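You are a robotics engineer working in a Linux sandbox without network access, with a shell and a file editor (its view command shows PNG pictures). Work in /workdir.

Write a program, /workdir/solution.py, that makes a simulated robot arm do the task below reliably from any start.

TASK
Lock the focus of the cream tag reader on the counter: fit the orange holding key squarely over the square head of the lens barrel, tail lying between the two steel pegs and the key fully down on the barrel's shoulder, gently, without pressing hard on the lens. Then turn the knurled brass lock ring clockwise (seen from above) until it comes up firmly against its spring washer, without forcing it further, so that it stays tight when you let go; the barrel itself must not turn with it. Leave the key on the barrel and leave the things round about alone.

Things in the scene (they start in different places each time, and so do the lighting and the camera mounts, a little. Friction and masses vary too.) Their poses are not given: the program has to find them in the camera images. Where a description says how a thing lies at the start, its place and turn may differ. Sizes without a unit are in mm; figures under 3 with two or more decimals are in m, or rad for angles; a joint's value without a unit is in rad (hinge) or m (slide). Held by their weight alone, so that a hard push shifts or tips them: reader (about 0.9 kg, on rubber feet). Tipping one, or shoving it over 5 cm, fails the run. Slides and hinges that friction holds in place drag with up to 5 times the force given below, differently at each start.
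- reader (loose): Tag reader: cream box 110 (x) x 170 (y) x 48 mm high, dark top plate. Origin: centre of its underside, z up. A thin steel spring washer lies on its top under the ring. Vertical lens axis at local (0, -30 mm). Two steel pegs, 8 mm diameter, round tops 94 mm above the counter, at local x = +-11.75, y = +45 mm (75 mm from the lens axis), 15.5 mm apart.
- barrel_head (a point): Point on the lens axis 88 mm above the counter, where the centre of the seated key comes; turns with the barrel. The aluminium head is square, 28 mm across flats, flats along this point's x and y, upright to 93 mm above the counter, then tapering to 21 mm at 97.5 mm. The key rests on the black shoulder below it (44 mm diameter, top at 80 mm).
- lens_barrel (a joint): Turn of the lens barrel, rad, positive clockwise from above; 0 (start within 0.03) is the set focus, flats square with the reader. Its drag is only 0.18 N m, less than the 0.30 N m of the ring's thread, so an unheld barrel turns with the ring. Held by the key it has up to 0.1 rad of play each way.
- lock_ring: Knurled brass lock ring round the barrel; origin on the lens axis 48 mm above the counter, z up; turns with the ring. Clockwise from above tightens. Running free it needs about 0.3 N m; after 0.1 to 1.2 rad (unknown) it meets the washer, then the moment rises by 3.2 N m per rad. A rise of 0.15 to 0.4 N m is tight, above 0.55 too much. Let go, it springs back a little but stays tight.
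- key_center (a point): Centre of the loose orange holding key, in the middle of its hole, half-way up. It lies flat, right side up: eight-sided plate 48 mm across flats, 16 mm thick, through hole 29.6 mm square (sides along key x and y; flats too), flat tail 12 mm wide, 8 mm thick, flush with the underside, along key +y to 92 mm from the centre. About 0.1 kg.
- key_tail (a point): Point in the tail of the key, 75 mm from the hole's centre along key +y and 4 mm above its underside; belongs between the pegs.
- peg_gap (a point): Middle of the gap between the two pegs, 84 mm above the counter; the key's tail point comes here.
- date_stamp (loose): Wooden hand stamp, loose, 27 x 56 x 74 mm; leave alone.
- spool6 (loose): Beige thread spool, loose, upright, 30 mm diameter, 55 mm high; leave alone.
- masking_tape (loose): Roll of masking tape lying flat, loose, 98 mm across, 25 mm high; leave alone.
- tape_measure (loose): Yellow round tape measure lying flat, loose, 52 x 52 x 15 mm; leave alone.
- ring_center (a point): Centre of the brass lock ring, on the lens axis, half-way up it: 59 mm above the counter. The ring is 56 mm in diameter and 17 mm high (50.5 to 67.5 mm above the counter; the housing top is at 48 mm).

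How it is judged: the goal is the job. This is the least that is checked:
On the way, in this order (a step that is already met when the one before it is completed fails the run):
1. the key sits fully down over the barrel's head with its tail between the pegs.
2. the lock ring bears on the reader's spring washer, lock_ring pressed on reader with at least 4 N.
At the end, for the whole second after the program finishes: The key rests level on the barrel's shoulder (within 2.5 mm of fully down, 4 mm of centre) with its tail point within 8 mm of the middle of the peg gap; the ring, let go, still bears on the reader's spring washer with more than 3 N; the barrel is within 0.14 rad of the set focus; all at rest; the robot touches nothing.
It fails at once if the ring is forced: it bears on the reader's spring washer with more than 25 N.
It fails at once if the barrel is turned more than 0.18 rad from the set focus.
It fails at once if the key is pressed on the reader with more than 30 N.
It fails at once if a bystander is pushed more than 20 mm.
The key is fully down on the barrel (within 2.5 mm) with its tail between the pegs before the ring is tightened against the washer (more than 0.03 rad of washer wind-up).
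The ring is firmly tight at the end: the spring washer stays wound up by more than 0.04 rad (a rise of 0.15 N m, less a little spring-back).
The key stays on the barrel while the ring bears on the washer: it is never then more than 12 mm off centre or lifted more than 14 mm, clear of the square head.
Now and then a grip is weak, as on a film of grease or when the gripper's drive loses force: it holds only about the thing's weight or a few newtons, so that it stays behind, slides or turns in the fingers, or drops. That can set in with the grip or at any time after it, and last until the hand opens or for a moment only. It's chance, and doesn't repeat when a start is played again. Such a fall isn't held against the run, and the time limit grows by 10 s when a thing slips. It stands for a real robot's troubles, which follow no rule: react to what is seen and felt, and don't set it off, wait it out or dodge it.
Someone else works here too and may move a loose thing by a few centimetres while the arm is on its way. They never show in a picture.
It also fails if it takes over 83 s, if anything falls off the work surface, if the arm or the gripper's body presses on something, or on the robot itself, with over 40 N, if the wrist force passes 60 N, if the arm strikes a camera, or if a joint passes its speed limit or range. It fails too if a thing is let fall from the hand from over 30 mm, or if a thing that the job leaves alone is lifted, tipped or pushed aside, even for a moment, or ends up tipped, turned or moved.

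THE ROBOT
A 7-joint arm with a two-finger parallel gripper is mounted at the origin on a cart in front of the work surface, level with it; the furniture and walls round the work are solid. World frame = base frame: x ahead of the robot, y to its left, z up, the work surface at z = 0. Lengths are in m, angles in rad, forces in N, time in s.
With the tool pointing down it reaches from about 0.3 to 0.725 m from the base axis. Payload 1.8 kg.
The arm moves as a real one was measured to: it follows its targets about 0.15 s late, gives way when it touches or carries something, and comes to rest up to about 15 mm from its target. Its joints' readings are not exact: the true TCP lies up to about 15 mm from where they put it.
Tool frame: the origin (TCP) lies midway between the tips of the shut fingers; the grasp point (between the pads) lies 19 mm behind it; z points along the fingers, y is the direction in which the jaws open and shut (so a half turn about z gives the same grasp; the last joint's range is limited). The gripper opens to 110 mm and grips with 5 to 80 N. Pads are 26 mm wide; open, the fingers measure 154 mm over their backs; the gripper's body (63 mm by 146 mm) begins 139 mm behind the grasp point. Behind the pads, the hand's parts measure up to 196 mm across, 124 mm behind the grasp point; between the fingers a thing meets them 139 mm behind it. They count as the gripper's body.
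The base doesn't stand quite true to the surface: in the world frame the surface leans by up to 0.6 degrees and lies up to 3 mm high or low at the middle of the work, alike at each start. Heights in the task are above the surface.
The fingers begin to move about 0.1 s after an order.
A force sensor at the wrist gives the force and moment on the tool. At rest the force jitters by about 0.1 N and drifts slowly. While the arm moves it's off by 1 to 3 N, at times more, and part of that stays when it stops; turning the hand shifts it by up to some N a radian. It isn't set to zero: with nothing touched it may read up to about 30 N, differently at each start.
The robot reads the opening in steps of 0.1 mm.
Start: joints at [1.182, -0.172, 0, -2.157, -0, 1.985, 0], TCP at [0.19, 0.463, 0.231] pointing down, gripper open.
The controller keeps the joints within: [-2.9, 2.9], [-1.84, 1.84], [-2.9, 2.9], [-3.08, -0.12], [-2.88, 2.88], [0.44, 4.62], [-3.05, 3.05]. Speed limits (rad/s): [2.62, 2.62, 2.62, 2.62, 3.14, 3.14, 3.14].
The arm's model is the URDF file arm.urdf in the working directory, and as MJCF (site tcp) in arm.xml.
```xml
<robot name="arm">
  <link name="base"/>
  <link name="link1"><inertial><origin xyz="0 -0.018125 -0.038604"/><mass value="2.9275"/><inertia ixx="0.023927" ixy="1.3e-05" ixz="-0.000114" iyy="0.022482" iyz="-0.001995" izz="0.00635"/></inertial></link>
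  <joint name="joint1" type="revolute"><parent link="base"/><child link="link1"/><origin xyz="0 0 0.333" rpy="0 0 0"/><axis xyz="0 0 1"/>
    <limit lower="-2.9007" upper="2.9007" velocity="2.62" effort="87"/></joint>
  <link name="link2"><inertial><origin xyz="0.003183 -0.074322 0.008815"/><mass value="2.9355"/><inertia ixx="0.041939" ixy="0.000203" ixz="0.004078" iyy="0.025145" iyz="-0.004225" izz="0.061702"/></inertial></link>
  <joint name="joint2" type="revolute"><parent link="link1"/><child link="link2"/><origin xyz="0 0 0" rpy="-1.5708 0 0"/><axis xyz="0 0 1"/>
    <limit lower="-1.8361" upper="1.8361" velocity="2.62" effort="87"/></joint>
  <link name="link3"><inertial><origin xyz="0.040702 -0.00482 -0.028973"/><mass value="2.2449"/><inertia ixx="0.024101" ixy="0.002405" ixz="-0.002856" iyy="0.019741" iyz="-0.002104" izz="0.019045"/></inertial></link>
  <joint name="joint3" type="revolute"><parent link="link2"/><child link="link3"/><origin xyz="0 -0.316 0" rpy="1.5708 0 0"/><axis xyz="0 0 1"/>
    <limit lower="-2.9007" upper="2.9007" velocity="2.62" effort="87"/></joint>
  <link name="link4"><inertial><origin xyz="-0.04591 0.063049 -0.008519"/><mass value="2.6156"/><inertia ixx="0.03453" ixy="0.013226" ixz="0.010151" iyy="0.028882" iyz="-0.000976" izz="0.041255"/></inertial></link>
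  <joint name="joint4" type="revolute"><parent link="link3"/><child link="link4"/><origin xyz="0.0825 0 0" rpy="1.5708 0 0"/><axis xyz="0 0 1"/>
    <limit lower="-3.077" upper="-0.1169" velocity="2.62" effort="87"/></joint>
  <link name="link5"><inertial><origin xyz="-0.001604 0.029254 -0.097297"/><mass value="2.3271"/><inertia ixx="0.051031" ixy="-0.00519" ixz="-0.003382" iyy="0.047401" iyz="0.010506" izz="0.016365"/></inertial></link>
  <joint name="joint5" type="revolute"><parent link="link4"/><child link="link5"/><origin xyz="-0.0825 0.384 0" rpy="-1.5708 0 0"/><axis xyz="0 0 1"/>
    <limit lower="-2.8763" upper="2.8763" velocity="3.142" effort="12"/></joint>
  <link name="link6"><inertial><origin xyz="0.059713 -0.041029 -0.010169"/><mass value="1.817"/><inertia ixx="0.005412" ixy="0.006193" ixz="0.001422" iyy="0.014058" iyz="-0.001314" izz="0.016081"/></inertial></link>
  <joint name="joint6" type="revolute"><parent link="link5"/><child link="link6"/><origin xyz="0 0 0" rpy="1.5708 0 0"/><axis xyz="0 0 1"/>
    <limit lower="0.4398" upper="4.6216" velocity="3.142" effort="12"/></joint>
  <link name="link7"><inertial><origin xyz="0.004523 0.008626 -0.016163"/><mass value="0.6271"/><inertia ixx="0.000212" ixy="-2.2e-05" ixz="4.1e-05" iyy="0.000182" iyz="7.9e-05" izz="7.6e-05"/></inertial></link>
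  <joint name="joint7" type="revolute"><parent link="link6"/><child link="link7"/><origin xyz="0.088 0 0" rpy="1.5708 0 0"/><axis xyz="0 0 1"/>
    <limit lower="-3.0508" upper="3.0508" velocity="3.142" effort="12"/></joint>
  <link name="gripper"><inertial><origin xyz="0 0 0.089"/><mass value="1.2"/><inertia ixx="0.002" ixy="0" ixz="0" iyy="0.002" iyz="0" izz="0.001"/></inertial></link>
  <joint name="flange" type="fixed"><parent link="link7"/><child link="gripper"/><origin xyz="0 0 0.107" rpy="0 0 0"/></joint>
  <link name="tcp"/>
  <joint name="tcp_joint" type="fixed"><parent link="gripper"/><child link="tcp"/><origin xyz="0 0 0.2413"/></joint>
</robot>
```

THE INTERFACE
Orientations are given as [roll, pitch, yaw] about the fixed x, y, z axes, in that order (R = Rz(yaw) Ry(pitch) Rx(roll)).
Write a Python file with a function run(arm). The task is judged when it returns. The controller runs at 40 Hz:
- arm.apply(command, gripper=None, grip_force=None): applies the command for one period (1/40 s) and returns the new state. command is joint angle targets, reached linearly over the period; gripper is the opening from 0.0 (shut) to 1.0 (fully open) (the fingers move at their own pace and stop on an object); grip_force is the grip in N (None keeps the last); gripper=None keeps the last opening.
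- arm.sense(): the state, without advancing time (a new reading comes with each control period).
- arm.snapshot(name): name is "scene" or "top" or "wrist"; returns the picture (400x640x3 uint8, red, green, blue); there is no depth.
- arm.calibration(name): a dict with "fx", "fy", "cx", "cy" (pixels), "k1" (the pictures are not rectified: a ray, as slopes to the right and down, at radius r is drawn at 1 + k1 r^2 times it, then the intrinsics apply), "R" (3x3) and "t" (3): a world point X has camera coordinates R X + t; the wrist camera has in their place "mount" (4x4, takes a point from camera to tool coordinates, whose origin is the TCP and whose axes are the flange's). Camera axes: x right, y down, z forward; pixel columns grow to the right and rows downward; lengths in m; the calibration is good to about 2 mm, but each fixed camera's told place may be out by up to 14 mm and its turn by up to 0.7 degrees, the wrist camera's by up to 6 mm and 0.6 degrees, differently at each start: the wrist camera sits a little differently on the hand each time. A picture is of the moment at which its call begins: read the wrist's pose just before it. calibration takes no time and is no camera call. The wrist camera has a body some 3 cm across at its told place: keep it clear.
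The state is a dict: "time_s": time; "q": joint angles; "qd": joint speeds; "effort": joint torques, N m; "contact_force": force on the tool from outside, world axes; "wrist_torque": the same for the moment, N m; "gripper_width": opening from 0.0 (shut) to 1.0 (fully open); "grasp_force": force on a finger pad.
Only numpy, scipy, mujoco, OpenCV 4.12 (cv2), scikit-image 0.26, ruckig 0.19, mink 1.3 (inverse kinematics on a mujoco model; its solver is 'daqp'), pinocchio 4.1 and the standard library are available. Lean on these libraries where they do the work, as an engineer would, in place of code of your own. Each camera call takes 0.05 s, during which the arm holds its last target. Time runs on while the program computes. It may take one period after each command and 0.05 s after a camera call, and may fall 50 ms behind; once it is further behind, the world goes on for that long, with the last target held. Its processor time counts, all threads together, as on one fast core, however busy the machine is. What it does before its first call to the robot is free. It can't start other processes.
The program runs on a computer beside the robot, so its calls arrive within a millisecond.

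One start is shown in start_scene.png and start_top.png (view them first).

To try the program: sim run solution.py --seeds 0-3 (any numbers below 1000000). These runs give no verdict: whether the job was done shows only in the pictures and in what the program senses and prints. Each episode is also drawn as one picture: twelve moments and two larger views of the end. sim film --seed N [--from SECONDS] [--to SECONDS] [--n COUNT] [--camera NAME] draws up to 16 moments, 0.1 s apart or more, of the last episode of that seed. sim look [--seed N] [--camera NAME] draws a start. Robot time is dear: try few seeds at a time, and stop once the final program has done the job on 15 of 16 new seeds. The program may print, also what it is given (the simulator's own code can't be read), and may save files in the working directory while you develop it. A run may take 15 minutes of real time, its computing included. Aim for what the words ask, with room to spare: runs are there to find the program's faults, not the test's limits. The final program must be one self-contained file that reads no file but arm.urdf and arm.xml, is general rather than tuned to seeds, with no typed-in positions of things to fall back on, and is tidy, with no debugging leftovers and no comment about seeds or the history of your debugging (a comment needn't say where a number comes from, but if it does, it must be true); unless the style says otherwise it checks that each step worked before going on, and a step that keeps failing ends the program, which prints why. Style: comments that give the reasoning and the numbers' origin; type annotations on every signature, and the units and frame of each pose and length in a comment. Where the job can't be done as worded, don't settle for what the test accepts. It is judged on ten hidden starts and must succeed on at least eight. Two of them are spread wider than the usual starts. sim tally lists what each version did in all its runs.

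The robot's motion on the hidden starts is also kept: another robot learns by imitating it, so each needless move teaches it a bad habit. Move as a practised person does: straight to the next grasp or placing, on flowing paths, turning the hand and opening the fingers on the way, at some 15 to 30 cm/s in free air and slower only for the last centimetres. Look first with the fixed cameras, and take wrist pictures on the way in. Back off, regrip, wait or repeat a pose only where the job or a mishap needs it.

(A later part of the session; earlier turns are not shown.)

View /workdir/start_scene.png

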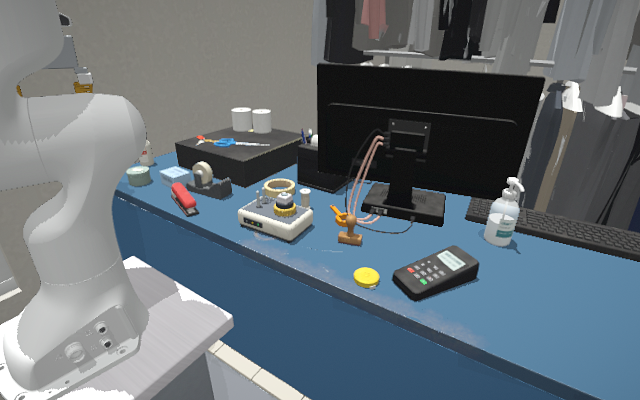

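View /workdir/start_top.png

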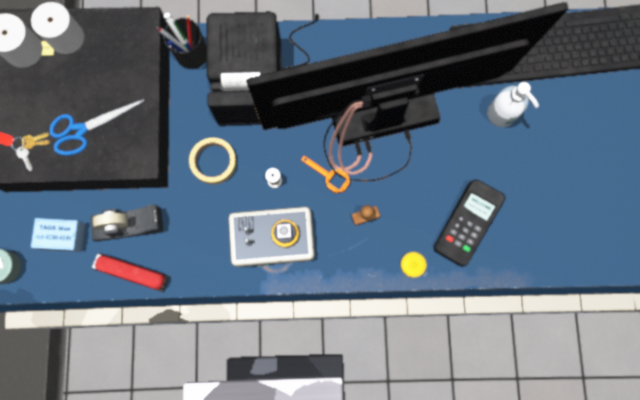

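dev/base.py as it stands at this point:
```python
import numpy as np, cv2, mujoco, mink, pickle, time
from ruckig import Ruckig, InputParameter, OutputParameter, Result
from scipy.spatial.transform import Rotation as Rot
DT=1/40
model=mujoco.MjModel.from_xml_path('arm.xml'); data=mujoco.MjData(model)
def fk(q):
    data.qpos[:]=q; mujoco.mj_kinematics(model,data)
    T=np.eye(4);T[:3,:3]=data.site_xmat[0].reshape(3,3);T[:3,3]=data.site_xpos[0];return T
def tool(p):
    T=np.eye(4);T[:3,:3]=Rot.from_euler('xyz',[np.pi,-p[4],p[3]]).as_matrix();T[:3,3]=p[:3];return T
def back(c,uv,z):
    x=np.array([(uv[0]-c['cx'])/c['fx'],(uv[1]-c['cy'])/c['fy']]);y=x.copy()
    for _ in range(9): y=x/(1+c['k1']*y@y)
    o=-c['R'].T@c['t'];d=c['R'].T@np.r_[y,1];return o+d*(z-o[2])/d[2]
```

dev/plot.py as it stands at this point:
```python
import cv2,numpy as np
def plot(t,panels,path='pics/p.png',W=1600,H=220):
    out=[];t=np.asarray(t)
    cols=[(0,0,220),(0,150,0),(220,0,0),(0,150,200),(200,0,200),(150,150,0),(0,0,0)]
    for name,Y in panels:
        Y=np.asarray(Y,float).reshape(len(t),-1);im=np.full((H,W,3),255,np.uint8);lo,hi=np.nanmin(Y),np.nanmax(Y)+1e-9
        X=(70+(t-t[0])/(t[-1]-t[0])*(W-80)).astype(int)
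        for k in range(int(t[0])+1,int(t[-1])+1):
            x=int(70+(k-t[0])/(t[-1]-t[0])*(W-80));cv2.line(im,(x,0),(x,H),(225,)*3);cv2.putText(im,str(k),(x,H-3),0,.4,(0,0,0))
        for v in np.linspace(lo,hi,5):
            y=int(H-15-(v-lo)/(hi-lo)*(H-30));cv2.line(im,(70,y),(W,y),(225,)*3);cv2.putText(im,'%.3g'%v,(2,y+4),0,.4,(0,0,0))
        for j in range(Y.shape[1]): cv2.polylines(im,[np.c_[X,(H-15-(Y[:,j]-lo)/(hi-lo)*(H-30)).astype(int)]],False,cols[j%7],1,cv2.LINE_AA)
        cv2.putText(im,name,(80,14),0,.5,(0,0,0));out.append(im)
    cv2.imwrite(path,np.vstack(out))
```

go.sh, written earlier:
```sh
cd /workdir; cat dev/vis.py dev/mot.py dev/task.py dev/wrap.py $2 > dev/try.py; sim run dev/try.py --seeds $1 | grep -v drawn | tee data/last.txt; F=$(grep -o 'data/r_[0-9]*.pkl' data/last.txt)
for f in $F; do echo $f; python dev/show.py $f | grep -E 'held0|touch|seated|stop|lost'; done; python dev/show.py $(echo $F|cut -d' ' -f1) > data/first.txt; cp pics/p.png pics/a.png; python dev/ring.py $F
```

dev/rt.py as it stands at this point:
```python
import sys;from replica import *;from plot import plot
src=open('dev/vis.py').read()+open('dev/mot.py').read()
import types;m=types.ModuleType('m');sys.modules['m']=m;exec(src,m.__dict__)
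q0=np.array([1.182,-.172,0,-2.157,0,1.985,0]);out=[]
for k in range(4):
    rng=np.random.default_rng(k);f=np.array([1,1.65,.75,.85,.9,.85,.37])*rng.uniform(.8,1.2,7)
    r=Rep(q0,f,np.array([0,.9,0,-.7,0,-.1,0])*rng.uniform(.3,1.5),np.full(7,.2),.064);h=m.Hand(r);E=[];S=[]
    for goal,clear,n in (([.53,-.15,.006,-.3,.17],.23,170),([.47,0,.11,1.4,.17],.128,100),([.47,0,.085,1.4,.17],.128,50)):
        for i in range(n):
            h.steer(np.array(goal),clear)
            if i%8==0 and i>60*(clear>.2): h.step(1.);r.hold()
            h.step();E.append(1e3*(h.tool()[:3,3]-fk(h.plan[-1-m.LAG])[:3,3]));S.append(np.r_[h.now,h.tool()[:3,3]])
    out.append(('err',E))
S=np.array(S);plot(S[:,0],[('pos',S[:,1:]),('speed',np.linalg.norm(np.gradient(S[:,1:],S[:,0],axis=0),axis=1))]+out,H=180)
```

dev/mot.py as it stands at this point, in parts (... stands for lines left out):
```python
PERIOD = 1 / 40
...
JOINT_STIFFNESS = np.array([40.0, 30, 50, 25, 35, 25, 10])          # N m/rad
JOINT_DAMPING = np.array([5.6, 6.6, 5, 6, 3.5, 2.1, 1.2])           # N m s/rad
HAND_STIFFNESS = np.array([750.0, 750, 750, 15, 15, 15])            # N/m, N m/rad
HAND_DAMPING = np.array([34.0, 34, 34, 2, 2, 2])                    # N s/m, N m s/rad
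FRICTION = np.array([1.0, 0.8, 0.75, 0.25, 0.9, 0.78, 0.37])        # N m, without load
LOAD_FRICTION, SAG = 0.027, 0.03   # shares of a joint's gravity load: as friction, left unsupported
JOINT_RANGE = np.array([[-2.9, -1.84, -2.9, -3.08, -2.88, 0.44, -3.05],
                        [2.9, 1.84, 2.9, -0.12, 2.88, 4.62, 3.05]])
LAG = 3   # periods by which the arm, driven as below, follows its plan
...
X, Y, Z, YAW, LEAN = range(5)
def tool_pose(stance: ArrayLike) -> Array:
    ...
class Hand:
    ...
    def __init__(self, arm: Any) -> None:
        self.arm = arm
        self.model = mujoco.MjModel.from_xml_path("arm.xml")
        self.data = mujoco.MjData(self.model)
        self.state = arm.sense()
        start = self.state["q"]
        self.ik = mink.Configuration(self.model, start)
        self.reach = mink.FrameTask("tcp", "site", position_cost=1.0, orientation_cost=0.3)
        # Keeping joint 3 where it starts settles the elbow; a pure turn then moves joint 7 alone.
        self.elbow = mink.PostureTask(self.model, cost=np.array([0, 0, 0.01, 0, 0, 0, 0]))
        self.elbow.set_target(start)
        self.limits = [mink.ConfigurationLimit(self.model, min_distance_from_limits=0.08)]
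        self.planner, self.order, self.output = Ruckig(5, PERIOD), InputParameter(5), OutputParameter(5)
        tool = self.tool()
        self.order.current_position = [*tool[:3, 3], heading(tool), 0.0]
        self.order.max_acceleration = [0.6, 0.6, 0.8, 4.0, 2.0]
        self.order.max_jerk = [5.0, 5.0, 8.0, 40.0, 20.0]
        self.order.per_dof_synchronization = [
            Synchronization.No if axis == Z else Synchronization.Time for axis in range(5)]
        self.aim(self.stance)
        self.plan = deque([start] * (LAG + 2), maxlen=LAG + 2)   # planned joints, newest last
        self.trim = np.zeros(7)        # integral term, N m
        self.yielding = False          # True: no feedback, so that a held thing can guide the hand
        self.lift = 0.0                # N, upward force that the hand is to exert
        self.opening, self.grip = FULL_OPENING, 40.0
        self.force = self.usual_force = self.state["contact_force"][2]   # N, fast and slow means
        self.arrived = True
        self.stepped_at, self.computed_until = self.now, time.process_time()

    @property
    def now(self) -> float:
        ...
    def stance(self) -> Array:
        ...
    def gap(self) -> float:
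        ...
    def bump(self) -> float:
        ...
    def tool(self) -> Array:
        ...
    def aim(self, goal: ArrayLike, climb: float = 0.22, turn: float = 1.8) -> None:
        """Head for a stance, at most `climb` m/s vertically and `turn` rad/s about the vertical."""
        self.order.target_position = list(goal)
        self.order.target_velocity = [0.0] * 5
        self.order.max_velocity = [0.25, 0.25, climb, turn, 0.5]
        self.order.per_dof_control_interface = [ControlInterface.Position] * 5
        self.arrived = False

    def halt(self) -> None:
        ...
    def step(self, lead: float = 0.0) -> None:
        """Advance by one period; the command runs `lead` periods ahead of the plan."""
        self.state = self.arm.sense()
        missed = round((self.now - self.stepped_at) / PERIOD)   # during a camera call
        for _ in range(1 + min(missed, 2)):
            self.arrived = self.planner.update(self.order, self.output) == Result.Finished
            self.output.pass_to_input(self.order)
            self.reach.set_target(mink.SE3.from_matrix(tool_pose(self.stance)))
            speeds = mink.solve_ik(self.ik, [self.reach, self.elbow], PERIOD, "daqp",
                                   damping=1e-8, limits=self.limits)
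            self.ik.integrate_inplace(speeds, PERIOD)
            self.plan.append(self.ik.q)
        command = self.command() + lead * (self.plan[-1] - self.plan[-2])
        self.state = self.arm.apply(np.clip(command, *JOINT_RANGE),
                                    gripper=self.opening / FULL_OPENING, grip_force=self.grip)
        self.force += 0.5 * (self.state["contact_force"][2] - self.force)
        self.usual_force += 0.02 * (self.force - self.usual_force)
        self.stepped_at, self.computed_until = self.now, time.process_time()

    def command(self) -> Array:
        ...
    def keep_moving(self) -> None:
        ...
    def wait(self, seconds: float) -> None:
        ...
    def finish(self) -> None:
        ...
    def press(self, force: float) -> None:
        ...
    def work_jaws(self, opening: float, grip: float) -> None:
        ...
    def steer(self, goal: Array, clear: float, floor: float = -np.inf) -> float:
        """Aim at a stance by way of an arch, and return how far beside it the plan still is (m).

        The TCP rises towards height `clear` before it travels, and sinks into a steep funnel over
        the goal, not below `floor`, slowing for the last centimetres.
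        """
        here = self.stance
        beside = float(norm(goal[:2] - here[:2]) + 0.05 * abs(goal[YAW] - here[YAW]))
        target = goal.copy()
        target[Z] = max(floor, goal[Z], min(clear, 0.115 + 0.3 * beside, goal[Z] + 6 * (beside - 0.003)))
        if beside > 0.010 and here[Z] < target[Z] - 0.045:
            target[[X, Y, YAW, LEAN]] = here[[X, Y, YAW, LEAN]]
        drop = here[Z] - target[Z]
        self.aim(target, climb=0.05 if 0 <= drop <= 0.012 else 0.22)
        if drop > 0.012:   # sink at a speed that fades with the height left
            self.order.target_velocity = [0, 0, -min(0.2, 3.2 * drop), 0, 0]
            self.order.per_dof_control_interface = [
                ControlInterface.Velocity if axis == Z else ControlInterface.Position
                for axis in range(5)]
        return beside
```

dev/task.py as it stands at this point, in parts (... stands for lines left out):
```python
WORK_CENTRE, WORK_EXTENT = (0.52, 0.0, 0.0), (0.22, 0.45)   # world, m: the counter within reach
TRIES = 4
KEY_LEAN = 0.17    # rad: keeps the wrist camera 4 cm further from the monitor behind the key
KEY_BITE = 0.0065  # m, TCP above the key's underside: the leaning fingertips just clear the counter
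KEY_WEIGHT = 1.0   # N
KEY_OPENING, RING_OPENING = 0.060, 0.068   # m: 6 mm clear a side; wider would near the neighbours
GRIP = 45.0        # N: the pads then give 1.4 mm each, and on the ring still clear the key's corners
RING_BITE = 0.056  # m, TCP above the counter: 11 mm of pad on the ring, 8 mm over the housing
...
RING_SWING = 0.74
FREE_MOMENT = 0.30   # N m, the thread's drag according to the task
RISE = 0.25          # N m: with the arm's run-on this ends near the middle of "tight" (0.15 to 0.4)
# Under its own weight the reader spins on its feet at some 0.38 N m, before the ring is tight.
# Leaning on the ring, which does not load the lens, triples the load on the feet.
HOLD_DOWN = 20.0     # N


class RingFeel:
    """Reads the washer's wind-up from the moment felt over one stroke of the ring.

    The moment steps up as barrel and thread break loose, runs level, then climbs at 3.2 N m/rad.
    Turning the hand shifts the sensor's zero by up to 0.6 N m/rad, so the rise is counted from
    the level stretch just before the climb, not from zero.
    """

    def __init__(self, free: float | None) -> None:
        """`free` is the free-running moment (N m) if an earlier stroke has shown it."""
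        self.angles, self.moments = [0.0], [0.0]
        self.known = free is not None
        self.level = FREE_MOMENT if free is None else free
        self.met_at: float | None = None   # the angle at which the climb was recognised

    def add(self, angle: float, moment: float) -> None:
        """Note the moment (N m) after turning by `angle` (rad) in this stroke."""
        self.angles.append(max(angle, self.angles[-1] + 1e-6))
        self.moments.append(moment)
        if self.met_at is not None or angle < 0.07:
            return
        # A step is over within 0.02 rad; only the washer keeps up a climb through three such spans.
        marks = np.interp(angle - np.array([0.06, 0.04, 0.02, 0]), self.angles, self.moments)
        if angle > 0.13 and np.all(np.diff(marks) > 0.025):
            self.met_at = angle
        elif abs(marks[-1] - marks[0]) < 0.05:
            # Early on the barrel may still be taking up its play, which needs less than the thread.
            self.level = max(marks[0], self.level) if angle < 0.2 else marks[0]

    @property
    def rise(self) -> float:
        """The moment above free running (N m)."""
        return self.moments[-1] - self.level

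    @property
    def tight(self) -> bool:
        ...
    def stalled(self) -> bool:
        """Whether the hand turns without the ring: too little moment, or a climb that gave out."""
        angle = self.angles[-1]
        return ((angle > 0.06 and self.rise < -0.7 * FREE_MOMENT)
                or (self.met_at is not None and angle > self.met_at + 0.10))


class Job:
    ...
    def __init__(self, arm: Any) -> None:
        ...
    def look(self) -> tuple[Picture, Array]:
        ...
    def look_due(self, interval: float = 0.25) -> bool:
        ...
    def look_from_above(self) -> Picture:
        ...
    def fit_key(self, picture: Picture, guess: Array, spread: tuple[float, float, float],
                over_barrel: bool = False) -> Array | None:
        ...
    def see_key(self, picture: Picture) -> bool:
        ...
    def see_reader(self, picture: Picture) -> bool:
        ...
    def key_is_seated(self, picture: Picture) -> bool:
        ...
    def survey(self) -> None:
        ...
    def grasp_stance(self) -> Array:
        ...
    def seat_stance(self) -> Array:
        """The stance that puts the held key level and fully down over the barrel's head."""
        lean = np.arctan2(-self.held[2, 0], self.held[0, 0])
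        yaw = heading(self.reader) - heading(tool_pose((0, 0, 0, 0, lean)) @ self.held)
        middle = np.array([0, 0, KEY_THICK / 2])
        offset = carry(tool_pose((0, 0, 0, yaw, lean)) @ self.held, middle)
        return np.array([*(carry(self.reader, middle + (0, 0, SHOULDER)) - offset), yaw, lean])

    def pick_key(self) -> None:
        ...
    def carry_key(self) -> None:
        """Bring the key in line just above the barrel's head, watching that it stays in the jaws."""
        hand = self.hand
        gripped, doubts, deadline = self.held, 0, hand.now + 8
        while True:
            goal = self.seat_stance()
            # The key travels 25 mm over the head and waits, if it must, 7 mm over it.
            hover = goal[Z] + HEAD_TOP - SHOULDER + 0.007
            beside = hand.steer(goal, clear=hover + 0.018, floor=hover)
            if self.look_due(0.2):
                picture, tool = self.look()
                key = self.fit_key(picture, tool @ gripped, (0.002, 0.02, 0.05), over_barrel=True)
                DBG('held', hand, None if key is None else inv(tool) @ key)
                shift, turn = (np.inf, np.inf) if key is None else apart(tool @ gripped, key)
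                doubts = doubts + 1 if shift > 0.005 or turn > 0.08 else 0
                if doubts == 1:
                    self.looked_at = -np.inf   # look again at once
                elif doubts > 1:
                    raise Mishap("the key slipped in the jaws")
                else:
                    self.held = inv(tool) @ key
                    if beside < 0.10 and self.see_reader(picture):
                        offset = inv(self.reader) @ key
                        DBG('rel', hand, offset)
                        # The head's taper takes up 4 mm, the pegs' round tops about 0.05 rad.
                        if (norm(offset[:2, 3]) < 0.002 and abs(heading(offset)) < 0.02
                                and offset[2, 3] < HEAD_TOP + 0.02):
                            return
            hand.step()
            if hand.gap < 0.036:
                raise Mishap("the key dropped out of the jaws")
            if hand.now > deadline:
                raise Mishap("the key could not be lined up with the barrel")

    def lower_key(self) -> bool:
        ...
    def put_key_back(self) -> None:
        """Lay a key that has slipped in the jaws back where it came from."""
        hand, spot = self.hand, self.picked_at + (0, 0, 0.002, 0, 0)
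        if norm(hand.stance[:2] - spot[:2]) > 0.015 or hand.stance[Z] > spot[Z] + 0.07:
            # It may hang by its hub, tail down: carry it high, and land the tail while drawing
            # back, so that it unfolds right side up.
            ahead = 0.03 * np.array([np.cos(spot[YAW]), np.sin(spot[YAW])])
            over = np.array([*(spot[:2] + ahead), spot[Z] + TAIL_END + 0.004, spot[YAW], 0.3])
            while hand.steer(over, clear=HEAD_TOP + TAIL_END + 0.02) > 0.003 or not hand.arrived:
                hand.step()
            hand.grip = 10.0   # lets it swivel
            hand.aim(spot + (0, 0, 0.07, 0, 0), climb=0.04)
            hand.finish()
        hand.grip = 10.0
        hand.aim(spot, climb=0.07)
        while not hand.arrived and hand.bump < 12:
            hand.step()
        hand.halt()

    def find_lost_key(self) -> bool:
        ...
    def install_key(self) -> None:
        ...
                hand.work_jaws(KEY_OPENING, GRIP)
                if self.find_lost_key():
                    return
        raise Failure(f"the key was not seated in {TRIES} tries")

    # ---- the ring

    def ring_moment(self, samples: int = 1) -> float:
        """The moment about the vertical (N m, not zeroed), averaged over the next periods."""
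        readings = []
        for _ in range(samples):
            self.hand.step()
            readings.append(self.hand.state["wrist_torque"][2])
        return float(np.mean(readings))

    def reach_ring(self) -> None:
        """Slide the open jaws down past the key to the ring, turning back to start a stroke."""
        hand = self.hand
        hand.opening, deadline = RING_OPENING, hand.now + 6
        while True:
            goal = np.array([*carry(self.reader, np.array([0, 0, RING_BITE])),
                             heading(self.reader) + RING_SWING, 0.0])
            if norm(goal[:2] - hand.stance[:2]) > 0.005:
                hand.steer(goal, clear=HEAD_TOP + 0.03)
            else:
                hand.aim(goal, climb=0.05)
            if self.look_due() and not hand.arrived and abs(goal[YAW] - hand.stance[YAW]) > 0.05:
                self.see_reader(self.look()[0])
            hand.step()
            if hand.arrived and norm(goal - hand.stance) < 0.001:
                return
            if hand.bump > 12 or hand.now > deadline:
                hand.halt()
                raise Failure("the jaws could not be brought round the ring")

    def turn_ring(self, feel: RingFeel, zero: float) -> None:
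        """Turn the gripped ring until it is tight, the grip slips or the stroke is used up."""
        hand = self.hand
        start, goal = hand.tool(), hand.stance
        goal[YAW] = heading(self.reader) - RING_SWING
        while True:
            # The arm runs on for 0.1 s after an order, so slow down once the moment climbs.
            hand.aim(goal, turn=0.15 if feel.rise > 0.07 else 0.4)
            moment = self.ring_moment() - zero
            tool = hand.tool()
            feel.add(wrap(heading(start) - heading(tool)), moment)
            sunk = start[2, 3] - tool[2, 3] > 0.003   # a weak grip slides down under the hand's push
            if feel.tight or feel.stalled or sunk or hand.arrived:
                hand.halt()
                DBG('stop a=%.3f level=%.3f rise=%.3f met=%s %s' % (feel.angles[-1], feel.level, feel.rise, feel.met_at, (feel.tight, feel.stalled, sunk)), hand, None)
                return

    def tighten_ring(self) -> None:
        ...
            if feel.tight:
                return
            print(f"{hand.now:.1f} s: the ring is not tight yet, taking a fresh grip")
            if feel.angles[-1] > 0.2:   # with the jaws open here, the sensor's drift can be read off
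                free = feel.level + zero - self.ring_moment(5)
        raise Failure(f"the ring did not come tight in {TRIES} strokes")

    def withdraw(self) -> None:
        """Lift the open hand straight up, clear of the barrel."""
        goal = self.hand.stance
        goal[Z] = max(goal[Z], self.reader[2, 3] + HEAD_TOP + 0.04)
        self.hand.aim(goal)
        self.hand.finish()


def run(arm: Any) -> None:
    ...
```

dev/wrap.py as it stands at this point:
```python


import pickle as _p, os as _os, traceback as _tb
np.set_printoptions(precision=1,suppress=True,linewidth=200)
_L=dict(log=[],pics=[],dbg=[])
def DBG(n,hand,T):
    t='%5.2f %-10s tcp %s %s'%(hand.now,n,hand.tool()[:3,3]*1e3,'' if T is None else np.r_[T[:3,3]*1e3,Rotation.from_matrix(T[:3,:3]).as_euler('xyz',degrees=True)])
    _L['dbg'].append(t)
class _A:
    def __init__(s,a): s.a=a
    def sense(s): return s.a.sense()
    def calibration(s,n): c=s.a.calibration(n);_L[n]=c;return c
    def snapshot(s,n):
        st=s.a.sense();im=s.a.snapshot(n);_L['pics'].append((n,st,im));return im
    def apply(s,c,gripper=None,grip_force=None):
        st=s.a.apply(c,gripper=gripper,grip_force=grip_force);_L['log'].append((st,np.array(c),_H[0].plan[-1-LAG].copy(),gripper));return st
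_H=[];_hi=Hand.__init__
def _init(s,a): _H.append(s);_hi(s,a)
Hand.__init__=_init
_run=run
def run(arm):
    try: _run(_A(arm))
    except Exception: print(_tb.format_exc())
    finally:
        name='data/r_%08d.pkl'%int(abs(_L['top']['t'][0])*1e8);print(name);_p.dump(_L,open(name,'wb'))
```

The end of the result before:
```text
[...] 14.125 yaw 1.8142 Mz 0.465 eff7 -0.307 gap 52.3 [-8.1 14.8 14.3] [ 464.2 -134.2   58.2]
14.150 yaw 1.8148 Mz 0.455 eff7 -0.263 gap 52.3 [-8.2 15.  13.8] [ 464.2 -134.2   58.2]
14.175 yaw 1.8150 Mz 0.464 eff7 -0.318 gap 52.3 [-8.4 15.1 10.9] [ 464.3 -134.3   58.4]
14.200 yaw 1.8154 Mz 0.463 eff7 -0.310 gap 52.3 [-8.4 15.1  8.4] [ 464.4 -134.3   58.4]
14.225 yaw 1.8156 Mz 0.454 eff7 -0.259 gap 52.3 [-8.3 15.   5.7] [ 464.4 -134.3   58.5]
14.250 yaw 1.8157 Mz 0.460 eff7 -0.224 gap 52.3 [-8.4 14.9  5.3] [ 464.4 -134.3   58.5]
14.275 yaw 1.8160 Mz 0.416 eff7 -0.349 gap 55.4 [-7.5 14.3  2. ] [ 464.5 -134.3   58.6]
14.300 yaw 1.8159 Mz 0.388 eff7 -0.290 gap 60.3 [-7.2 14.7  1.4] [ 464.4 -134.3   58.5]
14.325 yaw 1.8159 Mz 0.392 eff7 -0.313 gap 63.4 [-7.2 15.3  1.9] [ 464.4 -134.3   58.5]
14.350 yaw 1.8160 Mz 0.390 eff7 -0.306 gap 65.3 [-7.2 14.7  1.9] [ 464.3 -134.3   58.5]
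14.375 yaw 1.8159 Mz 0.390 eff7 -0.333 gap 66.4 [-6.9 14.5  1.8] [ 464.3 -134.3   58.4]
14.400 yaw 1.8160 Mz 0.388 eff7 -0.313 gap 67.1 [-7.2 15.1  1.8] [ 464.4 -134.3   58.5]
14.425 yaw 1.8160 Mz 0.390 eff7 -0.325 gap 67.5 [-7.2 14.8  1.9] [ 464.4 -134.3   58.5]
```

```bash
cd /workdir; cat > dev/an14.py <<'E'
from base import *;from plot import plot
np.set_printoptions(precision=3,suppress=True,linewidth=200)
P=[]
for f in ('data/r_14339071.pkl','data/s5_a.pkl','data/r_11006801.pkl','data/r_10408665.pkl','data/r_13734089.pkl','data/p1.pkl'):
    L=pickle.load(open(f,'rb'));log=(L['log'] if isinstance(L,dict) else L[1])[:800];g=lambda k:np.array([l[0][k] for l in log])
    t=g('time_s');T=np.array([fk(x) for x in g('q')]);M=g('wrist_torque')[:,2];y=np.arctan2(T[:,1,0],T[:,0,0]);le=np.arcsin(T[:,2,0]);gap=g('gripper_width')*110
    free=~((gap>50)&(gap<58)&(g('grasp_force')>1))&~((gap<50)&(T[:,2,3]<.105)&(t>7))
    one=np.ones_like(y)
    for name,A in dict(yaw=np.c_[one,np.cos(y),np.sin(y)],lean=np.c_[one,np.cos(y),np.sin(y),le],full=np.c_[one,np.cos(y),np.sin(y),le,le*np.cos(y),le*np.sin(y)],R=np.c_[one,T[:,:3,:3].reshape(-1,9)]).items():
        tr=free&((t<12.1) if '1433' in f else (t<17) if 'p1' in f else True);x=np.linalg.solve(A[tr].T@A[tr]+1e-3*np.eye(A.shape[1]),A[tr].T@M[tr]);r=M-A@x
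        print(f,name,r[tr].std().round(4),'held-out',r[free&~tr].mean().round(3) if (free&~tr).any() else '',x)
        if name=='lean':P.append((t,M,A@x,free))
out=[]
for t,M,m,fr in P: plot(t,[('Mz, fit',np.c_[np.where(fr,M,m),m])],H=200);out.append(cv2.imread('pics/p.png'))
cv2.imwrite('pics/p.png',np.vstack(out))
E
python dev/an14.py
```

View /workdir/pics/p.png

```text
data/r_14339071.pkl yaw 0.0302 held-out 0.045 [ 0.065 -0.442  0.172]
data/r_14339071.pkl lean 0.0203 held-out -0.005 [ 0.044 -0.467  0.239  0.421]
data/r_14339071.pkl full 0.0196 held-out -0.002 [ 0.059 -0.473  0.217  0.141  0.28   0.218]
data/r_14339071.pkl R 0.0195 held-out -0.001 [-0.174 -0.538 -0.185  0.336  0.404 -0.067  0.231  0.072 -0.576 -0.231]
data/s5_a.pkl yaw 0.0205 held-out  [-0.111  0.228  0.591]
data/s5_a.pkl lean 0.0128 held-out  [ 0.021  0.137  0.544 -0.435]
data/s5_a.pkl full 0.0092 held-out  [-0.043  0.263  0.54   0.134 -1.069 -0.118]
data/s5_a.pkl R 0.0092 held-out  [-0.101  0.167  0.157 -0.929  0.38  -0.085 -0.056  0.046  0.201 -0.065]
data/r_11006801.pkl yaw 0.0258 held-out  [-0.135  0.244  0.654]
data/r_11006801.pkl lean 0.0204 held-out  [-0.117  0.275  0.594 -0.289]
data/r_11006801.pkl full 0.0152 held-out  [-0.054  0.239  0.568  0.303 -0.982 -0.183]
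data/r_11006801.pkl R 0.0149 held-out  [-0.337  0.168  0.076 -0.874  0.496 -0.081 -0.216  0.222 -0.27  -0.273]
data/r_10408665.pkl yaw 0.0115 held-out  [-0.062 -0.128 -0.016]
data/r_10408665.pkl lean 0.0115 held-out  [-0.065 -0.133 -0.01   0.023]
data/r_10408665.pkl full 0.0112 held-out  [-0.043 -0.145 -0.023  0.299 -0.238 -0.281]
data/r_10408665.pkl R 0.0112 held-out  [ 0.029 -0.159 -0.297 -0.201  0.25   0.006 -0.121  0.193 -0.297  0.044]
data/r_13734089.pkl yaw 0.014 held-out  [-0.14  -0.113  0.222]
data/r_13734089.pkl lean 0.0117 held-out  [-0.171 -0.032  0.205 -0.151]
data/r_13734089.pkl full 0.0113 held-out  [-0.06  -0.111  0.127  0.245 -0.376 -0.242]
data/r_13734089.pkl R 0.0113 held-out  [ 0.068  0.115  0.171 -0.361 -0.063  0.243 -0.165  0.196 -0.377  0.104]
data/p1.pkl yaw 0.0116 held-out -0.005 [ 0.049 -0.038 -0.179]
data/p1.pkl lean 0.0115 held-out -0.002 [ 0.046 -0.04  -0.179  0.024]
data/p1.pkl full 0.011 held-out 0.003 [-0.094 -0.032 -0.02   0.512  0.168 -0.651]
data/p1.pkl R 0.0105 held-out 0.001 [ 0.064 -0.179  0.002  0.259 -0.049 -0.148 -0.348  0.18  -0.026  0.134]
```

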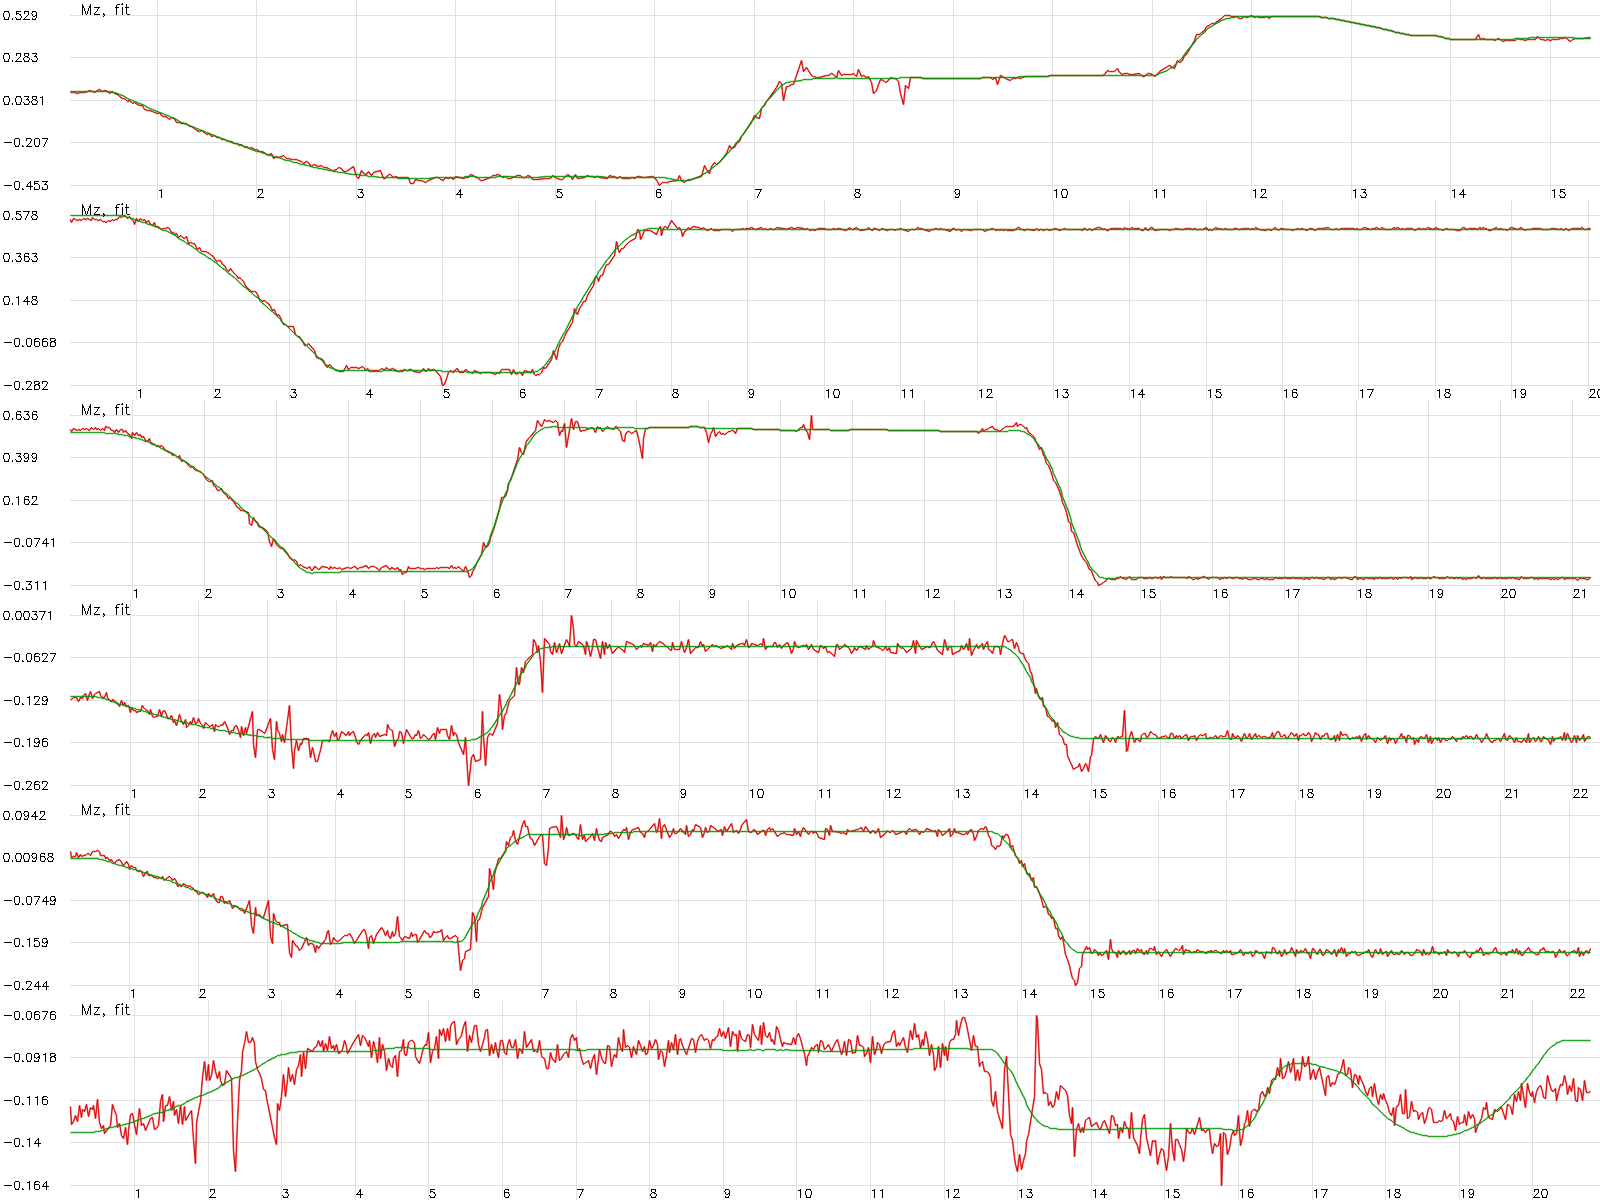

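```bash
cd /workdir; python - <<'E'
s=open('dev/mot.py').read()
a=s.index("        drop = here[Z] - target[Z]")
s=s[:a]+'''        self.aim(target)
        self.easing = True
        return beside
'''
s=s.replace('''        self.arrived = False

''','''        self.arrived = self.easing = False

    def run_axis(self, axis: int, speed: float) -> None:
        """Move one entry of the stance at `speed` (m/s or rad/s) instead of to its goal."""
        self.order.target_velocity = [speed if i == axis else 0.0 for i in range(5)]
        self.order.per_dof_control_interface = [
            ControlInterface.Velocity if i == axis else ControlInterface.Position for i in range(5)]

    def ease_down(self) -> None:
        """Sink at a speed that fades with the height left, to 5 cm/s for the last 12 mm."""
        goal = self.order.target_position
        drop = self.stance[Z] - goal[Z]
        self.aim(goal, climb=0.05 if 0 <= drop <= 0.012 else 0.22)
        self.easing = True
        if drop > 0.012:
            self.run_axis(Z, -min(0.2, 3.2 * drop))

''',1)
s=s.replace('''            self.arrived = self.planner.update(self.order, self.output) == Result.Finished
''','''            if self.easing:
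                self.ease_down()
            finished = self.planner.update(self.order, self.output) == Result.Finished
            self.arrived = finished and not any(self.order.target_velocity)
''')
s=s.replace('''        self.stepped_at, self.computed_until = self.now, time.process_time()

    def command''','''        if not self.yielding:
            self.idle_moments.append(np.r_[self.attitude(), self.state["wrist_torque"][2]])
        self.stepped_at, self.computed_until = self.now, time.process_time()

    def attitude(self) -> Array:
        """A one and the nine entries of the tool's measured rotation matrix."""
        return np.r_[1.0, self.tool()[:3, :3].ravel()]

    def moment_gauge(self) -> Callable[[], float]:
        """A function that reads the moment about the vertical (N m), zeroed in the present pose.

        The sensor's zero shifts by up to 0.6 N m per rad that the hand turns, but linearly in the
        tool's rotation matrix, so the moves made so far are enough to predict it.
        """
        table = np.array(self.idle_moments)
        attitudes, moments = table[:, :-1], table[:, -1]
        shift = np.linalg.solve(attitudes.T @ attitudes + 0.01 * np.eye(10), attitudes.T @ moments)
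        zero = np.mean(moments[-5:] - attitudes[-5:] @ shift)
        return lambda: float(self.state["wrist_torque"][2] - self.attitude() @ shift - zero)

    def command''')
s=s.replace('''        self.arrived = True
''','''        self.idle_moments: list[Array] = []   # attitude and moment reading, while nothing is turned
''')
open('dev/mot.py','w').write(s)

s=open('dev/task.py').read()
s=s.replace("np.arctan2(-self.held[2, 0], self.held[0, 0])","np.arctan2(self.held[2, 0], self.held[0, 0])")
s=s.replace('''            while hand.steer(over, clear=HEAD_TOP + TAIL_END + 0.02) > 0.003 or not hand.arrived:
                hand.step()
''','''            while norm(hand.stance - over) > 0.004:
                hand.steer(over, clear=HEAD_TOP + TAIL_END + 0.02)
                hand.step()
''')
a=s.index('class RingFeel');b=s.index('    @property\n    def rise')
s=s[:a]+'''class RingFeel:
    """Reads the washer's wind-up from the moment felt over one stroke of the ring.

    The moment steps up as barrel and thread break loose, runs level, then climbs (by about
    2.2 N m per rad of the hand's turn, as felt). The thread's drag may differ from the task's
    figure, so the rise is counted from the level stretch just before the climb.
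    """

    def __init__(self, free: float | None) -> None:
        """`free` is the free-running moment (N m) if an earlier stroke has shown it."""
        self.angles, self.moments = [0.0], [0.0]
        self.known = free is not None
        self.level = FREE_MOMENT if free is None else free
        self.met_at: float | None = None   # the angle at which the climb was recognised

    def add(self, angle: float, moment: float) -> None:
        """Note the moment (N m) after turning by `angle` (rad) in this stroke."""
        self.angles.append(max(angle, self.angles[-1] + 1e-6))
        self.moments.append(moment)
        if self.met_at is not None or angle < 0.09:
            return
        # A step is over within 0.02 rad; only the washer keeps climbing through three such spans.
        marks = np.interp(angle - np.array([0.075, 0.05, 0.025, 0]), self.angles, self.moments)
        if angle > 0.13 and np.all(np.diff(marks) > 0.02):
            self.met_at = angle
        elif np.ptp(marks) < 0.04 and not self.known:
            # Early on the barrel may still be taking up its play, which needs less than the thread.
            self.level = max(marks[0], FREE_MOMENT) if angle < 0.22 else marks[0]

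'''+s[b:]
s=s.replace("angle > self.met_at + 0.10","angle > self.met_at + 0.12")
a=s.index('    def ring_moment');b=s.index('    def reach_ring');s=s[:a]+s[b:]
a=s.index('    def turn_ring');b=s.index('    def withdraw')
s=s[:a]+'''    def turn_ring(self, feel: RingFeel, gauge: Callable[[], float]) -> None:
        """Turn the gripped ring until it is tight, the grip slips or the stroke is used up."""
        hand = self.hand
        start, end = hand.tool(), heading(self.reader) - RING_SWING
        while True:
            # The arm runs on for 0.1 s after an order, so slow down once the moment climbs.
            hand.run_axis(YAW, -float(np.interp(feel.rise, (0.05, 0.18), (0.45, 0.15))))
            hand.step()
            tool = hand.tool()
            feel.add(wrap(heading(start) - heading(tool)), gauge())
            sunk = start[2, 3] - tool[2, 3] > 0.003   # a weak grip slides down under the push
            if feel.tight or feel.stalled or sunk or hand.stance[YAW] < end:
                hand.halt()
                DBG('stop a=%.3f level=%.3f rise=%.3f met=%s %s' % (feel.angles[-1], feel.level, feel.rise, feel.met_at, (feel.tight, feel.stalled, sunk)), hand, None)
                return

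    def tighten_ring(self) -> None:
        """Tighten the ring, taking a fresh grip if it slips or needs a second stroke."""
        hand, free, turned = self.hand, None, 0.0
        for _ in range(TRIES):
            self.reach_ring()
            hand.wait(LAG * PERIOD)
            gauge, feel = hand.moment_gauge(), RingFeel(free)
            hand.yielding = True   # the ring, not the picture, now says where its axis is
            hand.work_jaws(0.0, GRIP)
            if abs(hand.gap - 2 * RING_RADIUS) < 0.008:
                hand.press(HOLD_DOWN)
                self.turn_ring(feel, gauge)
                hand.press(0.0)
            hand.work_jaws(RING_OPENING, GRIP)
            hand.yielding = False
            if feel.tight:
                return
            print(f"{hand.now:.1f} s: the ring is not tight yet, taking a fresh grip")
            turned += feel.angles[-1]
            if turned > 0.1:   # the next stroke may start on the washer, without a level stretch
                free = feel.level
        raise Failure(f"the ring did not come tight in {TRIES} strokes")

'''+s[b:]
s=s.replace("turn > 0.08","turn > 0.1")
open('dev/task.py','w').write(s)
s=open('dev/wrap.py').read()
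s=s.replace("        st=s.a.apply(c,","        assert s.a.sense()['time_s']<45\n        st=s.a.apply(c,")
open('dev/wrap.py','w').write(s)
E
bash dev/go.sh 1,5,7,8
```

View /workdir/pics/p.png

View /workdir/pics/a.png

```text
seed 1: ran (16.12 s)
  peaks (forces smoothed over 0.04 s; joint_speed as a share of its limit): {'wrist_N': 22.49, 'joint_speed': 0.53}
  printed:
    Done: the key is seated and the ring is tight.
    data/r_10408665.pkl
seed 5: ran (15.37 s)
  peaks (forces smoothed over 0.04 s; joint_speed as a share of its limit): {'wrist_N': 22.96, 'joint_speed': 0.66}
  printed:
    Done: the key is seated and the ring is tight.
    data/r_11006801.pkl
seed 7: ran (14.45 s)
  peaks (forces smoothed over 0.04 s; joint_speed as a share of its limit): {'wrist_N': 21.03, 'joint_speed': 0.6}
  printed:
    Done: the key is seated and the ring is tight.
    data/r_13734089.pkl
seed 8: ran (14.95 s)
  peaks (forces smoothed over 0.04 s; joint_speed as a share of its limit): {'wrist_N': 20.67, 'joint_speed': 0.62}; upsets: ['holding_key was moved 16 mm at 3.3 s']
  printed:
    Done: the key is seated and the ring is tight.
    data/r_11935617.pkl
4 run
data/r_10408665.pkl
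 5.47 held0 45.0 tcp [ 514.1 -239.2    9.7] [  -1.9   -0.4    6.2 -179.8  -10.1    0.2]
 8.90 touch 1.3 6.1N tcp [516.2 -20.3  88.7] 
 9.40 seated     tcp [516.6 -20.3  89.1] [-0.8 -0.5  0.7  0.5  0.8 -0.3]
13.38 stop a=0.947 level=0.347 rise=0.250 met=0.8835969835433994 (True, False, np.False_) tcp [517.4 -19.   57.2] 
14.82 seated     tcp [517.5 -19.  139.9] [-0.6 -0.6  1.1  0.5  0.8 -0.1]
data/r_11006801.pkl
 5.22 held0 45.0 tcp [ 526.  -163.5   10.2] [  -1.9   -0.1    5.6 -179.9  -10.4    0. ]
 8.50 touch 1.6 5.1N tcp [484.9 -48.4  89. ] 
 9.00 seated     tcp [485.  -48.4  89.3] [-0.5 -0.4  0.5  0.7  0.7  0.6]
12.65 stop a=0.807 level=0.343 rise=0.261 met=0.7362006082950439 (True, False, np.False_) tcp [485.1 -47.5  57.5] 
14.07 seated     tcp [485.3 -47.6 139.7] [-0.2 -0.4  1.   0.5  0.5  0.5]
data/r_13734089.pkl
 5.33 held0 45.0 tcp [ 475.5 -215.5    9. ] [  -1.3   -0.5    6.6 -179.8   -9.8    0.2]
 8.20 touch -0.0 4.1N tcp [426.5 -86.2  88.4] 
 8.70 seated     tcp [426.7 -86.3  88.7] [-0.9 -0.6  0.3  0.6  0.8 -0.3]
11.72 stop a=0.527 level=0.318 rise=0.251 met=0.4660738886933995 (True, False, np.False_) tcp [427.2 -84.3  57.9] 
13.15 seated     tcp [427.2 -84.3 140.1] [-0.5 -0.3  0.5 -0.   0.6 -0.6]
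data/r_11935617.pkl
 5.38 held0 45.2 tcp [ 468.8 -214.     8.6] [ -1.2  -0.3   4.9 180.   -9.9   0.2]
 8.72 touch 1.1 6.2N tcp [505.8 -26.4  87.1] 
 9.22 seated     tcp [506.  -26.2  87.5] [-0.6 -0.4  0.8  0.4  0.9 -0. ]
12.22 stop a=0.516 level=0.314 rise=0.263 met=0.4667924026557295 (True, False, np.False_) tcp [507.  -24.5  57.1] 
13.65 seated     tcp [507.  -24.5 139.4] [ 0.3 -0.   1.3 -0.   0.5 -1.4]
```

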